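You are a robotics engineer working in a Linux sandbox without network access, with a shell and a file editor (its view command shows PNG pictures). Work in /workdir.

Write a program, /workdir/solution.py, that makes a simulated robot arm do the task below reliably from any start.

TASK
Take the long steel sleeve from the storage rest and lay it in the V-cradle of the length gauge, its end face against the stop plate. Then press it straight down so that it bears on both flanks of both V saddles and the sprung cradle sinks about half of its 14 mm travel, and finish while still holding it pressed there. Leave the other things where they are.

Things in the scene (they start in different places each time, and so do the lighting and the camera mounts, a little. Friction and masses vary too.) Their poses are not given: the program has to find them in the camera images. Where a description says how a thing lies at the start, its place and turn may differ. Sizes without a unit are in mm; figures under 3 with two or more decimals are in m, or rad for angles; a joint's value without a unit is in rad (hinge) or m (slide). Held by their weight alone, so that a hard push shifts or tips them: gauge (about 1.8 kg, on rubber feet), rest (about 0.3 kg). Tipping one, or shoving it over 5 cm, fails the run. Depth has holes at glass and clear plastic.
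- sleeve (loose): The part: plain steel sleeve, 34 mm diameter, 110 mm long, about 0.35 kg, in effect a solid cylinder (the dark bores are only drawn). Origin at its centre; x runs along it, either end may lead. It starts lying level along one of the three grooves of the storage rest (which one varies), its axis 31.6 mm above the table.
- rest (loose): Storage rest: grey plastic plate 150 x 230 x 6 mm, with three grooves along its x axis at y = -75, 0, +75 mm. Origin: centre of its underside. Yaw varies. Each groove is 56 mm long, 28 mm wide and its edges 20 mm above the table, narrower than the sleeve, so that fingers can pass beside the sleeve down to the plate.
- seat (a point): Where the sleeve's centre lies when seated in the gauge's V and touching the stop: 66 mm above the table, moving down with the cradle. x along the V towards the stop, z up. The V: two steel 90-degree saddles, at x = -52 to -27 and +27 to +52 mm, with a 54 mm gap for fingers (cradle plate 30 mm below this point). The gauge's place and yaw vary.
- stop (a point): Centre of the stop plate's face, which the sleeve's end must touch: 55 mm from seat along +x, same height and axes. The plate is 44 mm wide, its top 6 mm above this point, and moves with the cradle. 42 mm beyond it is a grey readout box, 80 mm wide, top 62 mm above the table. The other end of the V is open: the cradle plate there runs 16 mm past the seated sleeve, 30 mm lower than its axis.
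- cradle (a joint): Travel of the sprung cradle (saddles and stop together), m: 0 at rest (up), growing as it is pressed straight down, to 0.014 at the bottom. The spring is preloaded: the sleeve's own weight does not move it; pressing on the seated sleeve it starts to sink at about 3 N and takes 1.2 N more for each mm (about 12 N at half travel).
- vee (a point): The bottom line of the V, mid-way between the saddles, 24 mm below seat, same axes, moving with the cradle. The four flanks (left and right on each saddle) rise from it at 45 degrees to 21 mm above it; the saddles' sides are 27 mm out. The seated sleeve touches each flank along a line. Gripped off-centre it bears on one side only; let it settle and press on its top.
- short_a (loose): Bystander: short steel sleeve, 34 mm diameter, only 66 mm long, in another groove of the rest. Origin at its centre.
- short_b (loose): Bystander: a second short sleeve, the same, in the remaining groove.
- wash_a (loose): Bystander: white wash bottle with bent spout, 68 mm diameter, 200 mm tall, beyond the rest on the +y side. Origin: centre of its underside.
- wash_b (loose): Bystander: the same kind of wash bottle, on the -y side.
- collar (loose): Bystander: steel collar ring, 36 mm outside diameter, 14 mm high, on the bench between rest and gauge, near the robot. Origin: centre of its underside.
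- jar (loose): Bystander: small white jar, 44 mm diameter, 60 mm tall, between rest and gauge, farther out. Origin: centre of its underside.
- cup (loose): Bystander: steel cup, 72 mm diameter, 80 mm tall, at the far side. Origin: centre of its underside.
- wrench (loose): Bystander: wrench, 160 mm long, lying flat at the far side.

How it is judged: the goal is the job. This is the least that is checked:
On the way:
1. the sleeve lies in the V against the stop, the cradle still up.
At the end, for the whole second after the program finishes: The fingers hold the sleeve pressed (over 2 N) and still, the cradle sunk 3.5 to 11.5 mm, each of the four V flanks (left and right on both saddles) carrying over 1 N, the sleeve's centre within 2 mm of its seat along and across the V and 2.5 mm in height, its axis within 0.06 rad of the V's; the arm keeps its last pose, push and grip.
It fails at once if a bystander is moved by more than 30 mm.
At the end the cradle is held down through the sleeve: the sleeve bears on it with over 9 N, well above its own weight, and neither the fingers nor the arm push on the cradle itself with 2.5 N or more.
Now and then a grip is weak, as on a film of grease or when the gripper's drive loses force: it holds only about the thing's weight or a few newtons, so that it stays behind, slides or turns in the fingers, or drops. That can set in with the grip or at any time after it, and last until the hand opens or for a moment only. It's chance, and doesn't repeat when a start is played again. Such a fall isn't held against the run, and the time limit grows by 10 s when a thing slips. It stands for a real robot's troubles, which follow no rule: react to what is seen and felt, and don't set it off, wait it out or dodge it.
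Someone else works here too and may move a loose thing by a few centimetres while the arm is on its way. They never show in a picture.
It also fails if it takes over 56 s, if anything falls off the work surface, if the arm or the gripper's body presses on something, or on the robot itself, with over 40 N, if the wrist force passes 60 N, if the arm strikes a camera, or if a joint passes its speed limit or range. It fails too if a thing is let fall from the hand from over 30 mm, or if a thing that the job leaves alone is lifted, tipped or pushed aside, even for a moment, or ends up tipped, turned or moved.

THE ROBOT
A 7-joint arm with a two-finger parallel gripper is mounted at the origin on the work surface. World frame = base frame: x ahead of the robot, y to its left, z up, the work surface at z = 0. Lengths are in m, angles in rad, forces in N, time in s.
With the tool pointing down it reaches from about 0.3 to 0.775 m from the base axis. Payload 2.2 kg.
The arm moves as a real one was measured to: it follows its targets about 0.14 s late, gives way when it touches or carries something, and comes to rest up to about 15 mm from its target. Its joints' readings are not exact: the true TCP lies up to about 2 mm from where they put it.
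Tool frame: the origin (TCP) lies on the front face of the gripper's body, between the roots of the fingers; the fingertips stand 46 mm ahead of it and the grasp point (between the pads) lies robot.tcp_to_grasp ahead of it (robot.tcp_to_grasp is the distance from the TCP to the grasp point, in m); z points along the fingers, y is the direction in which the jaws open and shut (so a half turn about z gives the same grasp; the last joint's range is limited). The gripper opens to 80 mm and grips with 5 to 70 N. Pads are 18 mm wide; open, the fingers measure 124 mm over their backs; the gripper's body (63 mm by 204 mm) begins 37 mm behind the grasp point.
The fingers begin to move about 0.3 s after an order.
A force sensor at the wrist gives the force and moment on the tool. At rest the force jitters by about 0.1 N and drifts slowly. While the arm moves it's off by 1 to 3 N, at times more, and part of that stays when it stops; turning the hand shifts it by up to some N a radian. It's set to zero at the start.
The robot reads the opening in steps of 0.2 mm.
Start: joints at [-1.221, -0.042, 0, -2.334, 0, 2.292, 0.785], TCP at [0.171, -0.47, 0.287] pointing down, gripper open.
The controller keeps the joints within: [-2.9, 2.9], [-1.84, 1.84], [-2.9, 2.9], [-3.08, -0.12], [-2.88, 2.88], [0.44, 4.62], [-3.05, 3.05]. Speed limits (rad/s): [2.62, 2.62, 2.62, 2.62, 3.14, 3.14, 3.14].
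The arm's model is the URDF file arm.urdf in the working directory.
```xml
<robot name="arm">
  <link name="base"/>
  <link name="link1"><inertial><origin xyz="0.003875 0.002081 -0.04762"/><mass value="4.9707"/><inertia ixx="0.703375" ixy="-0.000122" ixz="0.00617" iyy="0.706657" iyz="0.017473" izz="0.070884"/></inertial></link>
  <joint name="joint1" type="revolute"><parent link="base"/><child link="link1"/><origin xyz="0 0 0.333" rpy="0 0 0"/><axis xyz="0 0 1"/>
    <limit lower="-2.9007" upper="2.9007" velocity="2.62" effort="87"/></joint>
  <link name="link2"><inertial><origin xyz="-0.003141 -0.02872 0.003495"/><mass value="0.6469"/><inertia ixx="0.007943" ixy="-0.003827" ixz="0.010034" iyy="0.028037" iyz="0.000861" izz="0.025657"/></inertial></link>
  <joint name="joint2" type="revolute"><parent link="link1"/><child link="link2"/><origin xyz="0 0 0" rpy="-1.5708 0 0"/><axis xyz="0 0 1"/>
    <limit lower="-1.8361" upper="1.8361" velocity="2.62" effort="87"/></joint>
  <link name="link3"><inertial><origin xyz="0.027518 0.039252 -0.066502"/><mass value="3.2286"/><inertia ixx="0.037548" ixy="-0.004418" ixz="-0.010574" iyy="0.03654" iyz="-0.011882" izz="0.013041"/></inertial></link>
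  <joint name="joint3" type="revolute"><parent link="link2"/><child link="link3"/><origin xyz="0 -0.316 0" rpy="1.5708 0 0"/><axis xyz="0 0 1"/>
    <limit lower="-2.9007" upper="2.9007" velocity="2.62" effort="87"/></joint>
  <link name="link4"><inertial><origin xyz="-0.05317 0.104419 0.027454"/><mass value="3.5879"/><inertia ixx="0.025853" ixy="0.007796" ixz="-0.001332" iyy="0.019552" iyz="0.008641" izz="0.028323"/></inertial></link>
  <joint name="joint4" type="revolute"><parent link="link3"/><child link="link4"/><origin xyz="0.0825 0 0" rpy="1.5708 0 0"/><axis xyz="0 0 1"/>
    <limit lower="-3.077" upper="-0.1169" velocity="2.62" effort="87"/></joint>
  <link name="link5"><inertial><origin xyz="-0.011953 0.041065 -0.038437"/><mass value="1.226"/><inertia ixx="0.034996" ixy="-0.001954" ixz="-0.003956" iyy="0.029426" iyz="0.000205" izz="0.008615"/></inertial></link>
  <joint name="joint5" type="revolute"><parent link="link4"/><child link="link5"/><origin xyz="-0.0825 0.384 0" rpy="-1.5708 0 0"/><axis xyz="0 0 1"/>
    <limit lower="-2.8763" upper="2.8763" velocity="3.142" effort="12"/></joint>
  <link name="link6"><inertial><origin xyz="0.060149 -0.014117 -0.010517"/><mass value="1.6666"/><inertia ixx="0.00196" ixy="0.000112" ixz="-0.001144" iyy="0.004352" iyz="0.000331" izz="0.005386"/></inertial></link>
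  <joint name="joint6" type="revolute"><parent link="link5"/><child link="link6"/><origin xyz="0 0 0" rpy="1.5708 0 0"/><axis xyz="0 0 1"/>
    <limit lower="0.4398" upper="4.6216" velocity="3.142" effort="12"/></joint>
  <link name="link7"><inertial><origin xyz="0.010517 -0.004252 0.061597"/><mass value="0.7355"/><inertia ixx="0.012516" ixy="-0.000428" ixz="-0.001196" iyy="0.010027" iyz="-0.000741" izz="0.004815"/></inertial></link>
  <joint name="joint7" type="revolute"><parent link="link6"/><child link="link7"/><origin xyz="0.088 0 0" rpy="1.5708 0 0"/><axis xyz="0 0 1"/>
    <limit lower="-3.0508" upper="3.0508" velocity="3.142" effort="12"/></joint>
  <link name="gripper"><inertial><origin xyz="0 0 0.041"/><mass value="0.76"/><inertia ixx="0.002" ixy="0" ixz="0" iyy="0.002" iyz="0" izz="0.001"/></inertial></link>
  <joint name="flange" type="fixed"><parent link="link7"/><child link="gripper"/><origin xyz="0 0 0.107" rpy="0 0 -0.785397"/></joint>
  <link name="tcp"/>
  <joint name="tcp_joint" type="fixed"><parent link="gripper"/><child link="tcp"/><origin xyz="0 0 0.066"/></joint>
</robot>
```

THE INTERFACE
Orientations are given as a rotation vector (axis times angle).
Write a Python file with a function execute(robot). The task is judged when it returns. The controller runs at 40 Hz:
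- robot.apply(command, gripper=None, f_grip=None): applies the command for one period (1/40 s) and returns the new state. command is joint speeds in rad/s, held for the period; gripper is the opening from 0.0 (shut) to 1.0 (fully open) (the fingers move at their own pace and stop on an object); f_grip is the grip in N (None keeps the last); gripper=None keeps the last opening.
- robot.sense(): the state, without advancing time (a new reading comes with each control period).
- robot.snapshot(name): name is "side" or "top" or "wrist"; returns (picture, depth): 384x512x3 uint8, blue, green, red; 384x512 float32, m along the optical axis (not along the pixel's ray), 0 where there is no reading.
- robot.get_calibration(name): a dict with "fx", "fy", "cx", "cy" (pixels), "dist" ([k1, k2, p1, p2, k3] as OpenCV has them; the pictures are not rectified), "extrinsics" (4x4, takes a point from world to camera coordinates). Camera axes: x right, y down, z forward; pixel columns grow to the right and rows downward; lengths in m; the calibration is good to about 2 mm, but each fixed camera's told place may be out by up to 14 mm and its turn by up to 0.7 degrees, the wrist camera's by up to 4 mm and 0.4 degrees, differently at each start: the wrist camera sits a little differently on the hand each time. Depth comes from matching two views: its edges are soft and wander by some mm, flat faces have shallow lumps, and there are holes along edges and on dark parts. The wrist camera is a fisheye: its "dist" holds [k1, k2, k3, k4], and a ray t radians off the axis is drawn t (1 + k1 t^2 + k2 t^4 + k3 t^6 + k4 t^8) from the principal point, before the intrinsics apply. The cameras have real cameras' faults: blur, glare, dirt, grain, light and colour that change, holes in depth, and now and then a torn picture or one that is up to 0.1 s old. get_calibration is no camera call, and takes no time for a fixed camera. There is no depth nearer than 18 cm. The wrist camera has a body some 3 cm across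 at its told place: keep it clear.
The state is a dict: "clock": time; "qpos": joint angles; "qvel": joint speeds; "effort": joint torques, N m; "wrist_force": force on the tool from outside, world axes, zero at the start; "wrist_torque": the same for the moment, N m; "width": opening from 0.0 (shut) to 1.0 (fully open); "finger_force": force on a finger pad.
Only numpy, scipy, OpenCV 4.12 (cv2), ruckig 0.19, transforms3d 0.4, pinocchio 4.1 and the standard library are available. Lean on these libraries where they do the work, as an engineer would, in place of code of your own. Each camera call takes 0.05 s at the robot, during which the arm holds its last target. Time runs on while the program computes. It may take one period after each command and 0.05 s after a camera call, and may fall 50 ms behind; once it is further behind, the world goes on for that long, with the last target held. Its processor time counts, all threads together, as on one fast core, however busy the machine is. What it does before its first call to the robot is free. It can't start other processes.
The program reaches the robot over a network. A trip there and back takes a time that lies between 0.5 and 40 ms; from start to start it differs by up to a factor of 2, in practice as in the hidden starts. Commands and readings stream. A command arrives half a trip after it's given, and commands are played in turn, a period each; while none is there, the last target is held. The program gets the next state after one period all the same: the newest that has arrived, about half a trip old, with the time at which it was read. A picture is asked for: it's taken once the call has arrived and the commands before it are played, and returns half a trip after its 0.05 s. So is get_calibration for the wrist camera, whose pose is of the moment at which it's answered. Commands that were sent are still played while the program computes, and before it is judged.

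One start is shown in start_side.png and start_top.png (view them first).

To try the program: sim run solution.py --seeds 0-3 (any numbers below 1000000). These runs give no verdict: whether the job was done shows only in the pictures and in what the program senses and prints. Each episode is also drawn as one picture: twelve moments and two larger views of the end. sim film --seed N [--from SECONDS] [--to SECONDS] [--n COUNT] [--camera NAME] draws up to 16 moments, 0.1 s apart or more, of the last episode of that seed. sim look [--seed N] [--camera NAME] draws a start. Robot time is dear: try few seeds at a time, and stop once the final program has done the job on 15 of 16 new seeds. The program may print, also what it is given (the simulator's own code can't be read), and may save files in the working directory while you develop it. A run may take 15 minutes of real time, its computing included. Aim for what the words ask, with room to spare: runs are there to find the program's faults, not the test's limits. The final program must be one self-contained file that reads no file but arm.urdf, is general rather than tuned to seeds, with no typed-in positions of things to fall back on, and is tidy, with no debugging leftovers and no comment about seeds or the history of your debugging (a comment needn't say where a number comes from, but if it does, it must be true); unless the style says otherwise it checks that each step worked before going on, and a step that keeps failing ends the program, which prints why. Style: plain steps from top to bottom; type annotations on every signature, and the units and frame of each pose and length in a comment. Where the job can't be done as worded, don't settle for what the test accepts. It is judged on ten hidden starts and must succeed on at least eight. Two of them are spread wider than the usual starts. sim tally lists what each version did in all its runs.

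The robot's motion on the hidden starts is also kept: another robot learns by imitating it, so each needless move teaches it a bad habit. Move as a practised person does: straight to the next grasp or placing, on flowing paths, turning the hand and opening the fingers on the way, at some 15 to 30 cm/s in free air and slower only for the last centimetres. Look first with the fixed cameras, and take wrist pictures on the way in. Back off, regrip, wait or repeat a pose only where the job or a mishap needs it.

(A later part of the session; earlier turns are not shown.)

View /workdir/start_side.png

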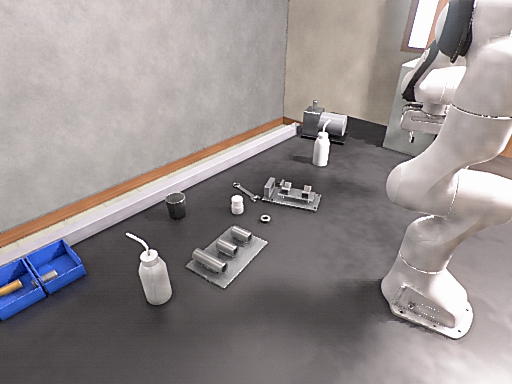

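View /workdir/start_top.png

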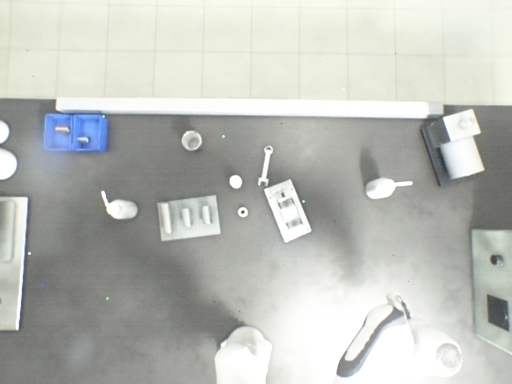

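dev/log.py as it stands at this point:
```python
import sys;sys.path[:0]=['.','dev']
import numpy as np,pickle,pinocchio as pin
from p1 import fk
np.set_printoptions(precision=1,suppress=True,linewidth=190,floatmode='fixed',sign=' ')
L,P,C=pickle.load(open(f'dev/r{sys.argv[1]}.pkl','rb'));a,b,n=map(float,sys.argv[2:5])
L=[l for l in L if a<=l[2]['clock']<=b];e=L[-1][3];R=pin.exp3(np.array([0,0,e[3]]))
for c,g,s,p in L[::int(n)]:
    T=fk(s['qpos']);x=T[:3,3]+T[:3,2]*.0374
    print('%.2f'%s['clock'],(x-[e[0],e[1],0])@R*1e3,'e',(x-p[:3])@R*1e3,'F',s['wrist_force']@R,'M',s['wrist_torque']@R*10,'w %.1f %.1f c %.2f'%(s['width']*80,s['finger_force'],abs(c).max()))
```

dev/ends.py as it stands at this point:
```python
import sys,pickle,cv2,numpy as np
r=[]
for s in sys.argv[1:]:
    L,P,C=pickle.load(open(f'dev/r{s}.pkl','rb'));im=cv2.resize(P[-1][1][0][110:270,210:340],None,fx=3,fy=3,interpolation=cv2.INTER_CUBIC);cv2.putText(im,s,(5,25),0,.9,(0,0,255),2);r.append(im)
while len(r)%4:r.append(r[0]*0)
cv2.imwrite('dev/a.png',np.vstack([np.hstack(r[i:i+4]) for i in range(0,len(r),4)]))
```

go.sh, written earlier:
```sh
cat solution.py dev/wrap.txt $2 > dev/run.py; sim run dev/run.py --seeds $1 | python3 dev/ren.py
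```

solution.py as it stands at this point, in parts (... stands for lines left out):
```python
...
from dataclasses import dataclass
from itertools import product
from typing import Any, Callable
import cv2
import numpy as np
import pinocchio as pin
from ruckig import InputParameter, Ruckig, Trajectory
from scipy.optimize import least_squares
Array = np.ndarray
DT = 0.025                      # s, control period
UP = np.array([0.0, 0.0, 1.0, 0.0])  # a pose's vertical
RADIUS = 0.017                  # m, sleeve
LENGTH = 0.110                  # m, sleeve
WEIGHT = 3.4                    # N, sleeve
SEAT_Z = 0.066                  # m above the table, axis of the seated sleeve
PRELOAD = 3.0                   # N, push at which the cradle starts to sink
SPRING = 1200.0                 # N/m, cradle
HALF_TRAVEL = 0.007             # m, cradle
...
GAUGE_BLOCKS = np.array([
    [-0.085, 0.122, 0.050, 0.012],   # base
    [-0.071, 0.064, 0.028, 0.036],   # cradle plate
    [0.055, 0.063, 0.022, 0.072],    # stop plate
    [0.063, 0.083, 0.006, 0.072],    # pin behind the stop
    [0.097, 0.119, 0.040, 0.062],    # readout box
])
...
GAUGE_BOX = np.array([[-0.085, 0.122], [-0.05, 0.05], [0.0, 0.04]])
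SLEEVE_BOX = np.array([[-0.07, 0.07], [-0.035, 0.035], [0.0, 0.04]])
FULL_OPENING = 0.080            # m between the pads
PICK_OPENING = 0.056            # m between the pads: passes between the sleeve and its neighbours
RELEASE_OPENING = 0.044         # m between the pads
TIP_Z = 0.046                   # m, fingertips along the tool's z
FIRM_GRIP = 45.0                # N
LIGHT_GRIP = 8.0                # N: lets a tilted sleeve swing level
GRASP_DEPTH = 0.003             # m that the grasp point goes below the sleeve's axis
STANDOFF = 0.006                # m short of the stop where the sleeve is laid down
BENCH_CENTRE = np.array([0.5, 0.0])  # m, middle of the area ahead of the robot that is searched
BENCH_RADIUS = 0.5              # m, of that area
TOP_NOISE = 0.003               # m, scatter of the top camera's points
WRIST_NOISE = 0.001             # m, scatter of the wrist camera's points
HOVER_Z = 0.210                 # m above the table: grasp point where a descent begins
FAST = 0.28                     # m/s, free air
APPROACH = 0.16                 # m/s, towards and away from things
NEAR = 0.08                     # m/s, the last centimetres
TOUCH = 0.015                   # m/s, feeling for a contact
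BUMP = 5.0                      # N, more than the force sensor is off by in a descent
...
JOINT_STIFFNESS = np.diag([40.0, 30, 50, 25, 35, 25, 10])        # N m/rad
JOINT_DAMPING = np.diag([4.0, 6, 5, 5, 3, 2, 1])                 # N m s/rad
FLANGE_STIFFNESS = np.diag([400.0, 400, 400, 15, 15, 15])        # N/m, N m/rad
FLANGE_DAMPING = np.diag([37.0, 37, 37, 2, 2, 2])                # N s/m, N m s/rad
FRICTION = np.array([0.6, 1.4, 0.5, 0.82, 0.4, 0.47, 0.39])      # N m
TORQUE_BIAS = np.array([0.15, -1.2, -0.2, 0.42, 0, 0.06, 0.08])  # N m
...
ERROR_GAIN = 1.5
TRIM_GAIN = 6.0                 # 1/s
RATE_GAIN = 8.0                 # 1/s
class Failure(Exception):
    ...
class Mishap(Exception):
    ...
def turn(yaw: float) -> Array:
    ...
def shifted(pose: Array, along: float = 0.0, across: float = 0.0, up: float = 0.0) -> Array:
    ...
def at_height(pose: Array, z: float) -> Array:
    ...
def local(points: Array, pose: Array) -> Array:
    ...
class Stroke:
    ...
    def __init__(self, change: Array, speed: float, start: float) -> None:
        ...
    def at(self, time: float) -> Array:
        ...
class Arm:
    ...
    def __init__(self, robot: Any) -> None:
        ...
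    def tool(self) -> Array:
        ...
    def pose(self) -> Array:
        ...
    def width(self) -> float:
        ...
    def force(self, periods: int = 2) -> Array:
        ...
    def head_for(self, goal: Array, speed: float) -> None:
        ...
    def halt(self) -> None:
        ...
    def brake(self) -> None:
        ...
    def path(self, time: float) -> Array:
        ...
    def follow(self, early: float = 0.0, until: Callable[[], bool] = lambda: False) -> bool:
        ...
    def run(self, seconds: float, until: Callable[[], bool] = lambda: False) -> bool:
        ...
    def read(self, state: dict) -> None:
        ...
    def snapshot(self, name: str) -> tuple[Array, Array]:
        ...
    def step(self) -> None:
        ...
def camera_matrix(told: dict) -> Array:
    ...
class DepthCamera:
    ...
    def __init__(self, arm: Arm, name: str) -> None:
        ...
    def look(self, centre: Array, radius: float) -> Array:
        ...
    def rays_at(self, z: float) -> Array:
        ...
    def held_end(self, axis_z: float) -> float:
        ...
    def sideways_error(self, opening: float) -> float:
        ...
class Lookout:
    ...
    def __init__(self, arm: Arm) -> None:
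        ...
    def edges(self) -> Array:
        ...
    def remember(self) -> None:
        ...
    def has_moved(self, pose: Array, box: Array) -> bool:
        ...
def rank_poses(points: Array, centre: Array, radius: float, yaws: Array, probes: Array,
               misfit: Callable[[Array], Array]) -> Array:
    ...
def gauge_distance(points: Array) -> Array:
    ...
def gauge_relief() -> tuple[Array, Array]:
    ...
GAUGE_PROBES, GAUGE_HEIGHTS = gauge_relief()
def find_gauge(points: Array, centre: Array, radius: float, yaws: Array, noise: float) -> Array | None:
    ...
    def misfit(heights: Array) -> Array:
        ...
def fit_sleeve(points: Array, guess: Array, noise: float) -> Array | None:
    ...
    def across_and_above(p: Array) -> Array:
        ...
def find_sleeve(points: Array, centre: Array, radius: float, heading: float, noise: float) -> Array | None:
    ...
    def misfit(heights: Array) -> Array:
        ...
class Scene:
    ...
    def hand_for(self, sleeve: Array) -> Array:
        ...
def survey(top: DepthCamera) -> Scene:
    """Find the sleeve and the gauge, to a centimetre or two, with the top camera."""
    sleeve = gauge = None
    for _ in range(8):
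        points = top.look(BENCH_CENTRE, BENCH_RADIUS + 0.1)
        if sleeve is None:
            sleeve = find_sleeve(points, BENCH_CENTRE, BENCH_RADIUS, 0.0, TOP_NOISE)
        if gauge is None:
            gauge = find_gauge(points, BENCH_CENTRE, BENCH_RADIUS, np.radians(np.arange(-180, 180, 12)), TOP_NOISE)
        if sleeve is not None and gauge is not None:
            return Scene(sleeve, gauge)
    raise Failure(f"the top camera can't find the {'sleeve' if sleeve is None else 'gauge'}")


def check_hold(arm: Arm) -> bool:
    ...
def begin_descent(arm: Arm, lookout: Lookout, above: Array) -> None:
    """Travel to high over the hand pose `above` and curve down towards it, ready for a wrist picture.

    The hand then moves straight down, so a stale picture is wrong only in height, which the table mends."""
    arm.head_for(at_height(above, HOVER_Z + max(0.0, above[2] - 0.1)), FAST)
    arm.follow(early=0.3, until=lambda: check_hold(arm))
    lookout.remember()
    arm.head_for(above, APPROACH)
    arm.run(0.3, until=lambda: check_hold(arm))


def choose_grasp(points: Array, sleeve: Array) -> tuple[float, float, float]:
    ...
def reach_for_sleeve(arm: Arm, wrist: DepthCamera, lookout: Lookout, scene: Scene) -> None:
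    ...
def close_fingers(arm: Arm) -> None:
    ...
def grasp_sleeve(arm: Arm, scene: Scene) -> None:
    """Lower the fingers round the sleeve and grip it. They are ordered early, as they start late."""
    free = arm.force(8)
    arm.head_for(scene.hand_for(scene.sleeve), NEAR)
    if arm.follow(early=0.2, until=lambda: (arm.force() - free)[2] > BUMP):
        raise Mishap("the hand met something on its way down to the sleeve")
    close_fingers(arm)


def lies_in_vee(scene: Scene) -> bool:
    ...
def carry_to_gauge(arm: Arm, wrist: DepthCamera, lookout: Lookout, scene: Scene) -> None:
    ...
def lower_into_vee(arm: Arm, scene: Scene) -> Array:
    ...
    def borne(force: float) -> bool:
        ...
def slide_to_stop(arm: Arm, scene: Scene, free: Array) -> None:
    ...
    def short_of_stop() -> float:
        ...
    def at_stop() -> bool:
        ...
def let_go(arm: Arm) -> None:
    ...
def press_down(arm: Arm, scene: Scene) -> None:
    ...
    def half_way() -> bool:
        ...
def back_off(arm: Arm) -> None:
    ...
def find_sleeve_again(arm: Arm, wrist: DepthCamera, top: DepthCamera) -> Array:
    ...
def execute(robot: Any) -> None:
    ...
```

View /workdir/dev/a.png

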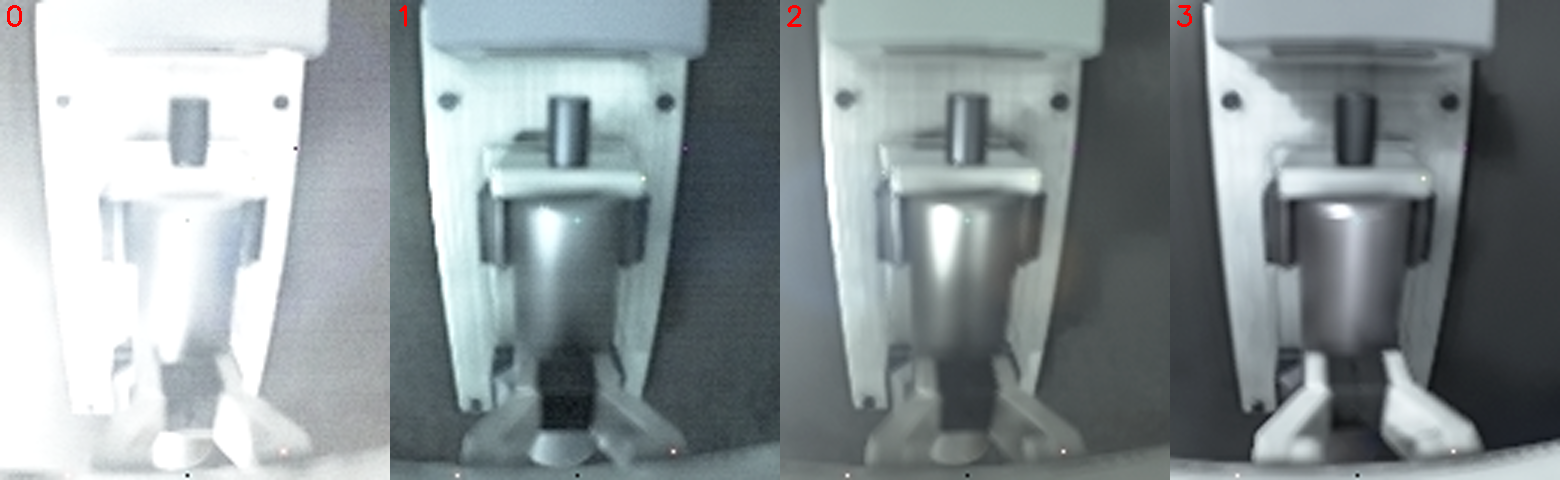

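```bash
cd /workdir; python3 - <<'E'
s=open('solution.py').read()
def r(a,b):
    global s
    assert a in s,a
    s=s.replace(a,b)
r('''    lookout.remember()
    arm.head_for(above, APPROACH)
    arm.run(0.3, until=lambda: check_hold(arm))''','''    arm.head_for(above, APPROACH)
    arm.run(0.2, until=lambda: check_hold(arm))
    lookout.remember()
    arm.run(0.075)''')
r('''    if arm.follow(early=0.2, until=lambda: (arm.force() - free)[2] > BUMP):
''','''    if arm.follow(early=0.3, until=lambda: (arm.force() - free)[2] > BUMP):
        arm.halt()
''')
r('np.arange(-180, 180, 12)','np.arange(-156, 204, 12)')
open('solution.py','w').write(s)
E
sh dev/go.sh 4-13 | grep -v -e drawn -e printed
```

```text
seed 4: ran (14.62 s, 0.14 s of it while the program computed)
  peaks (forces smoothed over 0.04 s; joint_speed as a share of its limit): {'wrist_N': 11.3, 'joint_speed': 0.34}
    DBG Scene(sleeve=array([ 0.4316,  0.2976,  0.0314, -0.2186]), gauge=array([ 0.4824, -0.1198,  0.066 , -0.4539]), camera_error=-0.0010428423777677897, grip_behind=0.0, grip_below=0.003) 0.056 0.184
    DBG match 4.28 0.73 0.73 [0 0] 0.088
    DBG [ 0.4845 -0.1187  0.066  -0.4663] 0.0003 0.184
    DBG match 8.15 0.76 0.76 [0 0] 0.117
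    DBG down 9.10 True [ 0.0691 -0.1893  1.2752] [-0.1643  0.3155  1.5459]
    DBG stop 9.85 True [2.3583 0.7556 0.7988] [-3.3014 -0.5439  1.1332]
    DBG press 0.9 [-1.5431 -0.0162 11.1008] 5.6
    Holding the sleeve with 11.1 N, the cradle 6.4 mm down.
seed 5: ran (14.68 s, 0.17 s of it while the program computed)
  peaks (forces smoothed over 0.04 s; joint_speed as a share of its limit): {'wrist_N': 11.48, 'joint_speed': 0.35}
    DBG Scene(sleeve=array([ 0.6602,  0.1996,  0.0314, -0.0872]), gauge=array([ 0.5913, -0.1983,  0.066 , -0.4617]), camera_error=0.0002847959742188974, grip_behind=0.0, grip_below=0.003) 0.056 0.183
    DBG match 4.35 0.86 0.86 [0 0] 0.09
    DBG [ 0.5971 -0.2006  0.066  -0.4733] -0.0006 0.184
    DBG match 8.20 0.90 0.90 [0 0] 0.118
    DBG down 9.25 True [ 0.1132  0.0902 -0.0669] [-0.9549  0.8753  2.6256]
    DBG stop 9.90 True [1.5007 0.4961 0.2012] [-3.3475 -0.0722  1.1018]
    DBG press 1.4 [-1.2146 -0.166  11.4311] 5.7
    Holding the sleeve with 11.4 N, the cradle 6.9 mm down.
seed 6: ran (14.76 s, 0.1 s of it while the program computed)
  peaks (forces smoothed over 0.04 s; joint_speed as a share of its limit): {'wrist_N': 11.36, 'joint_speed': 0.35}
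    DBG Scene(sleeve=array([ 0.6442,  0.2421,  0.0313, -0.1177]), gauge=array([ 0.6156, -0.2161,  0.066 , -0.162 ]), camera_error=0.0017046068861464297, grip_behind=0.0, grip_below=0.003) 0.056 0.183
    DBG match 4.38 0.93 0.93 [0 0] 0.089
    DBG [ 0.622  -0.2209  0.066  -0.1478] -0.0014 0.184
    DBG match 8.46 0.95 0.95 [0 0] 0.118
    DBG down 9.46 True [ 0.0768 -0.0206  0.5353] [-0.1652 -1.5947  1.5854]
    DBG stop 9.96 True [-0.6751 -0.4638  0.4011] [-3.6987 -0.5936  1.1808]
    DBG press 1.5 [-0.8499 -0.0521 11.3346] 5.6
    Holding the sleeve with 11.3 N, the cradle 7.5 mm down.
seed 7: ran (13.99 s, 0.17 s of it while the program computed)
  peaks (forces smoothed over 0.04 s; joint_speed as a share of its limit): {'wrist_N': 11.04, 'joint_speed': 0.26}
    DBG Scene(sleeve=array([0.5594, 0.0727, 0.0311, 0.2217]), gauge=array([ 0.5669, -0.2787,  0.066 , -0.278 ]), camera_error=-0.001210248696144063, grip_behind=0.0, grip_below=0.003) 0.056 0.183
    DBG match 3.76 0.93 0.93 [0 0] 0.087
    DBG [ 0.58   -0.2763  0.066  -0.301 ] -0.0006 0.184
    DBG match 7.43 0.93 0.93 [0 0] 0.118
    DBG down 8.51 True [ 0.3051 -0.1833  0.0036] [-0.4951  0.1409  2.8728]
    DBG stop 9.21 True [ 1.8547 -0.49    0.2897] [-4.4985  1.4416  2.1763]
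    DBG press 1.5 [-0.6137 -0.0261 11.2291] 5.5
    Holding the sleeve with 11.2 N, the cradle 7.1 mm down.
seed 8: ran (15.53 s, 0.17 s of it while the program computed)
  peaks (forces smoothed over 0.04 s; joint_speed as a share of its limit): {'wrist_N': 11.36, 'joint_speed': 0.28}; upsets: ['gauge was moved 16 mm at 6.9 s']
    DBG Scene(sleeve=array([ 0.5396,  0.1301,  0.0315, -0.0787]), gauge=array([ 0.5049, -0.1635,  0.066 ,  0.2798]), camera_error=-0.0012785755691445463, grip_behind=0.0, grip_below=0.003) 0.056 0.183
    DBG match 3.90 0.93 0.93 [0 0] 0.088
    DBG [ 0.5154 -0.144   0.066   0.3115] -0.0014 0.184
    DBG match 7.43 0.70 0.20 [ 1 -4] 0.116
    The gauge was moved: looking again.
    DBG [ 0.5153 -0.1433  0.066   0.3044] -0.0014 0.184
    DBG match 8.86 0.95 0.95 [0 0] 0.118
    DBG down 9.81 True [ 0.2174 -0.0588  1.4563] [ 0.7548 -1.4437  1.5301]
    DBG stop 10.73 True [ 3.6875 -1.4525  1.9779] [-5.2558 -0.8955  3.5982]
    DBG press 1.1 [-1.2055  1.0462 11.037 ] 5.6
    Holding the sleeve with 11.0 N, the cradle 7.0 mm down.
seed 9: ran (15.61 s, 0.2 s of it while the program computed)
  peaks (forces smoothed over 0.04 s; joint_speed as a share of its limit): {'wrist_N': 11.49, 'joint_speed': 0.34}; upsets: ['gauge was moved 22 mm at 8.6 s']
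    DBG Scene(sleeve=array([0.4489, 0.386 , 0.0313, 0.2931]), gauge=array([ 0.5191, -0.1745,  0.066 ,  0.3401]), camera_error=0.0015497354922298177, grip_behind=0.0, grip_below=0.003) 0.056 0.184
    DBG match 4.71 0.63 0.63 [0 0] 0.087
    DBG [ 0.4865 -0.192   0.066   0.2872] -0.0015 0.184
    DBG match 9.18 0.89 0.89 [0 0] 0.118
    DBG down 10.16 True [ 0.3969 -0.3246  1.1388] [-0.3435 -1.0946  1.5052]
    DBG stop 10.78 True [ 1.3515 -0.5949  1.1746] [-3.1389 -0.2086  0.755 ]
    DBG press 1.0 [-0.9275  1.2659 11.7639] 5.7
    Holding the sleeve with 11.8 N, the cradle 7.4 mm down.
seed 10: ran (14.07 s, 0.12 s of it while the program computed)
  peaks (forces smoothed over 0.04 s; joint_speed as a share of its limit): {'wrist_N': 11.17, 'joint_speed': 0.29}
    DBG Scene(sleeve=array([0.4819, 0.1673, 0.0317, 0.2373]), gauge=array([ 0.5303, -0.1991,  0.066 , -0.3962]), camera_error=-0.0031734773369429484, grip_behind=0.0, grip_below=0.003) 0.056 0.183
    DBG match 3.86 0.74 0.74 [0 0] 0.088
    DBG [ 0.5303 -0.1872  0.066  -0.3887] 0.0003 0.184
    DBG match 7.56 0.84 0.84 [0 0] 0.118
    DBG down 8.56 True [-0.0118  0.267   0.4212] [-0.2906  0.9273  1.8371]
    DBG stop 9.28 True [1.9222 0.6222 0.3119] [-3.713   0.5133  1.662 ]
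    DBG press 1.3 [-1.3634  0.0299 11.2981] 5.5
    Holding the sleeve with 11.3 N, the cradle 6.9 mm down.
seed 11: ran (15.04 s, 0.25 s of it while the program computed)
  peaks (forces smoothed over 0.04 s; joint_speed as a share of its limit): {'wrist_N': 11.32, 'joint_speed': 0.28}
    DBG Scene(sleeve=array([ 0.5616,  0.218 ,  0.0315, -0.2583]), gauge=array([ 0.5367, -0.3273,  0.066 , -0.5686]), camera_error=0.0012795208888325884, grip_behind=0.0, grip_below=0.003) 0.056 0.183
    DBG match 4.31 0.92 0.92 [0 0] 0.087
    DBG [ 0.5397 -0.3249  0.066  -0.5316] -0.0001 0.184
    DBG match 8.66 0.92 0.92 [0 0] 0.118
    DBG down 9.58 True [-0.0008  0.1262  1.7526] [-0.0025 -1.8807  1.6587]
    DBG stop 10.26 True [ 0.9712 -0.2969  1.6153] [-3.9986 -0.8973  1.8908]
    DBG press 1.4 [-1.1297 -0.0073 11.3301] 5.6
    Holding the sleeve with 11.3 N, the cradle 6.8 mm down.
seed 12: ran (13.3 s, 0.14 s of it while the program computed)
  peaks (forces smoothed over 0.04 s; joint_speed as a share of its limit): {'wrist_N': 11.52, 'joint_speed': 0.29}
    DBG Scene(sleeve=array([ 0.4546,  0.0415,  0.0314, -0.2805]), gauge=array([ 0.4513, -0.2322,  0.066 , -0.3752]), camera_error=-0.00022123031501502556, grip_behind=0.0, grip_below=0.003) 0.056 0.183
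    DBG match 3.48 0.86 0.86 [0 0] 0.087
    DBG [ 0.4605 -0.2333  0.066  -0.3563] -0.0006 0.184
    DBG match 6.85 0.89 0.89 [0 0] 0.117
    DBG down 7.88 True [-0.0337  0.0847 -0.0514] [-0.5663  1.0144  2.4734]
    DBG stop 8.47 True [0.2846 0.0573 0.1859] [-4.2272  1.1421  2.1747]
    DBG press 0.9 [-1.5578  0.1653 11.6538] 5.7
    Holding the sleeve with 11.7 N, the cradle 7.2 mm down.
seed 13: ran (14.64 s, 0.12 s of it while the program computed)
  peaks (forces smoothed over 0.04 s; joint_speed as a share of its limit): {'wrist_N': 11.82, 'joint_speed': 0.34}; upsets: ['gauge was moved 32 mm at 6.8 s']
    DBG Scene(sleeve=array([ 0.4235,  0.2639,  0.0309, -0.3538]), gauge=array([ 0.5291, -0.1662,  0.066 , -0.2354]), camera_error=0.0016941176309414278, grip_behind=0.0, grip_below=0.003) 0.056 0.183
    DBG match 4.16 0.77 0.77 [0 0] 0.087
    DBG [ 0.5108 -0.1983  0.066  -0.2559] -0.0023 0.184
    DBG match 8.14 0.93 0.93 [0 0] 0.116
    DBG down 9.19 True [ 0.1013 -0.067  -0.2425] [-0.8813  1.0802  3.2264]
    DBG stop 9.82 True [-0.1223  0.0359  0.0376] [-4.8771  0.8932  2.691 ]
    DBG press 1.1 [-1.5832  0.0249 11.7473] 5.8
    Holding the sleeve with 11.7 N, the cradle 7.4 mm down.
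10 run
```

```bash
cd /workdir; python3 dev/log.py 8 9.6 11.3 2; echo; python3 dev/log.py 8 4.6 5.1 2; python3 dev/ends.py 4 5 6 7 8 9 10 11; sh dev/go.sh 14-21 | grep -v -e drawn -e printed -e 'DBG Scene' -e 'DBG \['
```

View /workdir/dev/a.png

```text
9.61 [-9.2  1.7 67.2] e [-0.0  0.4  0.2] F [ 6.1 -0.5 -3.2] M [ 0.3  0.2 -0.4] w 33.0 44.0 c 0.05
9.66 [-9.2  1.7 66.6] e [-0.0  0.4  0.3] F [ 5.8 -0.8 -3.3] M [ 0.5  0.4 -0.4] w 33.0 44.0 c 0.05
9.71 [-9.2  1.6 65.9] e [-0.0  0.3  0.4] F [ 5.8 -0.8 -3.1] M [ 0.4  0.4 -0.5] w 33.0 44.0 c 0.04
9.76 [-9.2  1.6 65.1] e [ 0.0  0.3  0.3] F [ 6.6 -0.7 -3.1] M [ 0.2  0.3 -0.5] w 33.0 44.0 c 0.05
9.81 [-9.0  1.3 64.5] e [ 0.2 -0.1  0.5] F [ 6.6 -1.7 -2.1] M [-0.8  0.1 -0.8] w 33.0 44.0 c 0.03
9.86 [-8.9  0.9 64.1] e [ 0.1 -0.4 -0.4] F [ 5.9 -2.0 -2.5] M [-2.0  1.1 -0.5] w 33.0 44.0 c 0.35
9.91 [-8.6  0.7 64.3] e [-0.0 -0.6 -0.2] F [ 6.0 -0.1 -3.3] M [ 0.9  0.3 -0.5] w 33.0 44.0 c 0.17
9.96 [-8.2  0.4 64.6] e [-0.4 -0.9  0.1] F [ 6.4 -0.7 -3.2] M [ 0.1  0.6 -0.5] w 33.0 44.0 c 0.10
10.01 [-7.7  0.1 64.8] e [-0.6 -1.2  0.3] F [ 6.2 -0.5 -3.5] M [ 0.3  0.4 -0.5] w 33.0 44.0 c 0.05
10.06 [-7.1 -0.2 64.9] e [-0.7 -1.5  0.4] F [ 6.1 -0.6 -3.7] M [ 0.1  0.5 -0.5] w 33.0 44.0 c 0.04
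10.11 [-6.4 -0.4 64.8] e [-0.7 -1.6  0.3] F [ 5.7 -0.2 -3.3] M [ 0.5  0.6 -0.4] w 33.0 44.0 c 0.04
10.16 [-5.5 -0.4 64.6] e [-0.7 -1.6  0.2] F [ 5.7 -0.5 -3.5] M [ 0.6  0.4 -0.5] w 33.0 44.0 c 0.04
10.21 [-4.7 -0.2 64.5] e [-0.6 -1.5  0.1] F [ 6.0 -0.6 -3.7] M [ 0.5  0.3 -0.2] w 33.0 44.0 c 0.05
10.26 [-3.9 -0.1 64.5] e [-0.5 -1.3  0.0] F [ 6.6 -0.7 -3.5] M [ 0.3  0.4 -0.5] w 33.0 44.0 c 0.04
10.31 [-3.1 -0.0 64.5] e [-0.5 -1.3  0.0] F [ 4.5 -1.0 -2.7] M [-1.1  5.3 -0.3] w 33.0 44.0 c 0.05
10.36 [-2.9 -0.0 64.4] e [-1.0 -1.3 -0.1] F [ 5.3 -0.6 -3.5] M [ 0.3  2.6 -0.2] w 33.0 44.0 c 0.07
10.41 [-2.7 -0.1 64.3] e [-1.5 -1.4 -0.1] F [ 4.2 -0.5 -2.8] M [ 0.3  4.8 -0.1] w 33.0 44.0 c 0.07
10.46 [-2.4 -0.2 64.4] e [-2.1 -1.5 -0.1] F [ 3.2 -0.3 -2.4] M [ 0.8  6.0 -0.1] w 33.0 44.0 c 0.09
10.51 [-2.1 -0.2 64.5] e [-2.5 -1.4  0.0] F [ 3.2 -0.5 -2.5] M [ 0.6  6.7 -0.2] w 33.0 44.0 c 0.07
10.56 [-1.5 -0.2 64.6] e [-2.7 -1.4  0.2] F [ 2.8 -0.4 -2.0] M [ 0.6  6.7 -0.1] w 33.0 44.0 c 0.06
10.61 [-0.8 -0.2 64.8] e [-2.7 -1.4  0.3] F [ 3.2 -0.0 -1.3] M [ 0.7  7.0  0.2] w 33.0 44.0 c 0.06
10.66 [-0.0 -0.2 64.9] e [-2.7 -1.4  0.5] F [ 3.0 -0.1 -1.0] M [ 0.6  7.0  0.2] w 33.0 44.0 c 0.04
10.71 [ 0.5 -0.1 65.0] e [-2.9 -1.4  0.5] F [ 0.4 -1.1 -0.2] M [-0.7 12.2  0.5] w 33.0 45.0 c 0.05
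10.76 [ 0.5 -0.1 65.0] e [ 0.0 -0.0  0.0] F [ 0.2 -0.6 -1.0] M [  0.2  12.5   0.3] w 33.0 45.0 c 1.80
10.81 [ 0.3 -0.2 64.9] e [-0.1 -0.1 -0.0] F [ 3.2  0.7  0.0] M [ 3.2  6.0  0.5] w 33.0 45.0 c 0.03
10.86 [ 0.3 -0.2 64.9] e [-0.1 -0.1 -0.1] F [ 3.0  1.0  0.4] M [ 4.0  6.4  0.7] w 33.0 45.0 c 0.05
10.91 [ 0.3 -0.2 64.9] e [-0.1 -0.1 -0.1] F [ 3.2  1.0  0.3] M [ 4.0  6.1  0.7] w 33.0 45.0 c 0.05
10.96 [ 0.3 -0.2 64.9] e [-0.1 -0.1 -0.1] F [ 3.5  1.0  0.6] M [ 4.2  6.1  0.7] w 33.0 45.0 c 0.00
11.01 [ 0.3 -0.2 64.9] e [-0.1 -0.1 -0.1] F [ 3.3  1.0  0.4] M [ 4.2  6.2  0.6] w 33.0 45.0 c 0.00
11.06 [ 0.3 -0.2 64.9] e [-0.1 -0.1 -0.1] F [ 4.0  0.9 -0.6] M [ 3.7  4.7 -0.0] w 33.8 1.1 c 0.01
11.11 [ 0.9 -0.6 65.2] e [ 0.4 -0.4  0.2] F [ 6.1 -0.8 -0.5] M [ 0.0  0.4 -0.5] w 37.1 0.0 c 0.09
11.16 [ 1.4 -0.9 65.5] e [ 0.9 -0.8  0.5] F [ 6.8 -1.0  0.4] M [-0.4 -0.4 -0.5] w 41.2 0.0 c 0.73
11.21 [ 1.3 -0.8 65.5] e [ 0.9 -0.7  0.1] F [ 5.9 -0.5 -0.6] M [ 0.2  0.4 -0.4] w 43.0 0.0 c 0.49
11.26 [ 1.0 -0.7 66.1] e [ 0.8 -0.7 -0.6] F [ 6.6 -0.3 -0.9] M [ 0.3  0.4 -0.6] w 43.6 0.0 c 0.66

4.60 [  0.2   0.1  28.1] e [ 0.2  0.1 -0.5] F [ 4.6  0.6  0.3] M [ 0.2  0.4 -0.6] w 56.1 0.0 c 0.54
4.65 [  0.2   0.0  28.1] e [ 0.2  0.0 -0.4] F [ 5.5  0.7  0.6] M [ 0.6 -0.8 -0.5] w 55.3 0.0 c 0.11
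4.70 [  0.2   0.1  28.1] e [ 0.2  0.1 -0.4] F [ 4.5  0.6  0.1] M [-0.2  0.7 -0.5] w 52.0 0.0 c 0.01
4.75 [  0.2   0.1  28.1] e [ 0.2  0.1 -0.4] F [ 4.9  0.5  0.2] M [ 0.2  0.4 -0.7] w 47.6 0.0 c 0.00
4.80 [  0.2   0.1  28.1] e [ 0.2  0.1 -0.4] F [ 4.8  0.5 -0.1] M [ 0.2  0.3 -0.5] w 42.8 0.0 c 0.01
4.85 [  0.2   0.1  28.1] e [ 0.2  0.1 -0.4] F [ 4.7  0.5  0.3] M [ 0.1  0.6 -0.5] w 37.9 0.0 c 0.01
4.90 [ 0.2 -0.0 28.1] e [ 0.2 -0.0 -0.4] F [ 3.6  0.2  1.1] M [-0.6  2.1  0.1] w 33.1 37.1 c 0.01
4.95 [ 0.3 -0.1 28.1] e [ 0.3 -0.1 -0.4] F [ 4.9  0.8 -0.2] M [ 0.7  0.0 -0.5] w 33.0 45.0 c 0.05
5.00 [ 0.3 -0.1 28.2] e [ 0.3 -0.1 -0.3] F [ 5.2  1.0 -2.5] M [ 1.6 -0.7 -0.4] w 33.0 45.0 c 0.41
5.05 [ 0.5 -0.0 28.6] e [ 0.5 -0.0 -0.3] F [ 4.3  0.2 -3.8] M [ 0.1  0.5 -0.6] w 33.0 45.0 c 0.45
5.10 [  0.8   0.1  29.8] e [ 0.8  0.1 -0.5] F [ 4.3  0.7 -4.8] M [ 0.1  0.1 -0.5] w 33.0 44.5 c 0.61
seed 14: ran (13.62 s, 0.12 s of it while the program computed)
  peaks (forces smoothed over 0.04 s; joint_speed as a share of its limit): {'wrist_N': 11.0, 'joint_speed': 0.39}
    DBG match 3.60 0.88 0.88 [0 0] 0.087
    DBG match 7.33 0.96 0.96 [0 0] 0.118
    DBG down 8.30 True [ 0.6648 -0.3928  1.4486] [-0.1889 -1.4493  1.6766]
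    DBG stop 8.82 True [ 0.3679 -1.0716  1.4158] [-3.1055 -1.1602  0.5432]
    DBG press 0.9 [-0.3932  0.9878 11.1649] 5.5
    Holding the sleeve with 11.2 N, the cradle 7.0 mm down.
seed 15: ran (13.67 s, 0.28 s of it while the program computed)
  peaks (forces smoothed over 0.04 s; joint_speed as a share of its limit): {'wrist_N': 11.89, 'joint_speed': 0.26}
    DBG match 3.87 0.81 0.81 [0 0] 0.088
    DBG match 7.27 0.86 0.86 [0 0] 0.118
    DBG down 8.29 True [ 0.0209 -0.1319 -0.0261] [-1.6184  0.4018  2.8665]
    DBG stop 8.87 True [0.3369 0.1062 0.2953] [-4.0889 -0.505   2.1345]
    DBG press 1.4 [-1.3768 -0.4458 11.7403] 5.9
    Holding the sleeve with 11.7 N, the cradle 7.3 mm down.
seed 16: ran (14.24 s, 0.26 s of it while the program computed)
  peaks (forces smoothed over 0.04 s; joint_speed as a share of its limit): {'wrist_N': 12.25, 'joint_speed': 0.28}; upsets: ['gauge was moved 20 mm at 2.1 s']
    DBG match 4.19 0.93 0.93 [0 0] 0.088
    DBG match 7.74 0.91 0.91 [0 0] 0.117
    DBG down 8.77 True [0.0148 0.0971 0.1185] [0.3133 1.6417 1.9838]
    DBG stop 9.44 True [1.0002 0.2374 0.1119] [-4.0808  0.9143  1.9776]
    DBG press 1.3 [-1.8988  0.4756 12.0387] 6.0
    Holding the sleeve with 12.0 N, the cradle 7.1 mm down.
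seed 17: ran (15.42 s, 0.29 s of it while the program computed)
  peaks (forces smoothed over 0.04 s; joint_speed as a share of its limit): {'wrist_N': 11.1, 'joint_speed': 0.33}
    DBG match 4.75 0.74 0.74 [0 0] 0.09
    DBG match 9.07 0.82 0.82 [0 0] 0.118
    DBG down 10.05 True [0.0139 0.2915 0.769 ] [-0.6738 -0.5     2.2954]
    DBG stop 10.68 True [ 0.2727 -0.9752  0.4983] [-3.8077  0.1346  1.4797]
    DBG press 1.4 [-1.2855 -0.2281 11.1769] 5.5
    Holding the sleeve with 11.2 N, the cradle 6.4 mm down.
seed 18: ran (13.91 s, 0.12 s of it while the program computed)
  peaks (forces smoothed over 0.04 s; joint_speed as a share of its limit): {'wrist_N': 11.28, 'joint_speed': 0.27}; upsets: ['gauge was moved 35 mm at 6.5 s']
    DBG match 3.83 0.86 0.86 [0 0] 0.09
    DBG match 7.46 0.86 0.86 [0 0] 0.118
    DBG down 8.46 True [-0.0852  0.2225  0.3634] [-0.4084 -0.8466  2.1971]
    DBG stop 9.11 True [0.3833 0.2693 0.5643] [-4.6226 -1.4303  2.7692]
    DBG press 1.1 [-1.1887  0.0411 11.35  ] 5.6
    Holding the sleeve with 11.3 N, the cradle 7.1 mm down.
seed 19: ran (15.05 s, 0.12 s of it while the program computed)
  peaks (forces smoothed over 0.04 s; joint_speed as a share of its limit): {'wrist_N': 11.62, 'joint_speed': 0.32}
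    DBG match 4.47 0.91 0.91 [0 0] 0.089
    DBG match 8.55 0.90 0.90 [0 0] 0.118
    DBG down 9.53 True [-0.0525 -0.2222  0.7534] [-0.0796  0.3979  1.8302]
    DBG stop 10.28 True [1.7706 0.3429 1.1022] [-4.7146 -1.5337  2.5828]
    DBG press 1.3 [-1.1462 -0.1828 11.4315] 5.8
    Holding the sleeve with 11.4 N, the cradle 6.6 mm down.
seed 20: ran (14.56 s, 0.23 s of it while the program computed)
  peaks (forces smoothed over 0.04 s; joint_speed as a share of its limit): {'wrist_N': 11.78, 'joint_speed': 0.3}; upsets: ['gauge was moved 26 mm at 6.6 s']
    DBG match 3.88 0.92 0.92 [0 0] 0.088
    DBG match 7.98 0.96 0.96 [0 0] 0.118
    DBG down 9.01 True [ 0.1004 -0.1389  0.0251] [-0.1223 -0.9109  1.5872]
    DBG stop 9.73 True [ 1.2118 -0.6307  0.17  ] [-4.3986  0.7606  2.4098]
    DBG press 1.1 [-1.1304  1.071  11.8428] 5.8
    Holding the sleeve with 11.8 N, the cradle 7.5 mm down.
seed 21: ran (15.29 s, 0.23 s of it while the program computed)
  peaks (forces smoothed over 0.04 s; joint_speed as a share of its limit): {'wrist_N': 11.49, 'joint_speed': 0.33}
    DBG match 4.57 0.78 0.78 [0 0] 0.087
    DBG match 8.89 0.76 0.76 [0 0] 0.118
    DBG down 9.94 True [ 0.1776 -0.3825  0.4677] [-0.1136 -1.8683  1.6451]
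    DBG stop 10.52 True [ 0.4031 -0.4079  0.6626] [-3.9259 -1.3978  1.7028]
    DBG press 1.5 [-1.4834 -0.3885 11.5489] 5.7
    Holding the sleeve with 11.5 N, the cradle 7.0 mm down.
8 run
```

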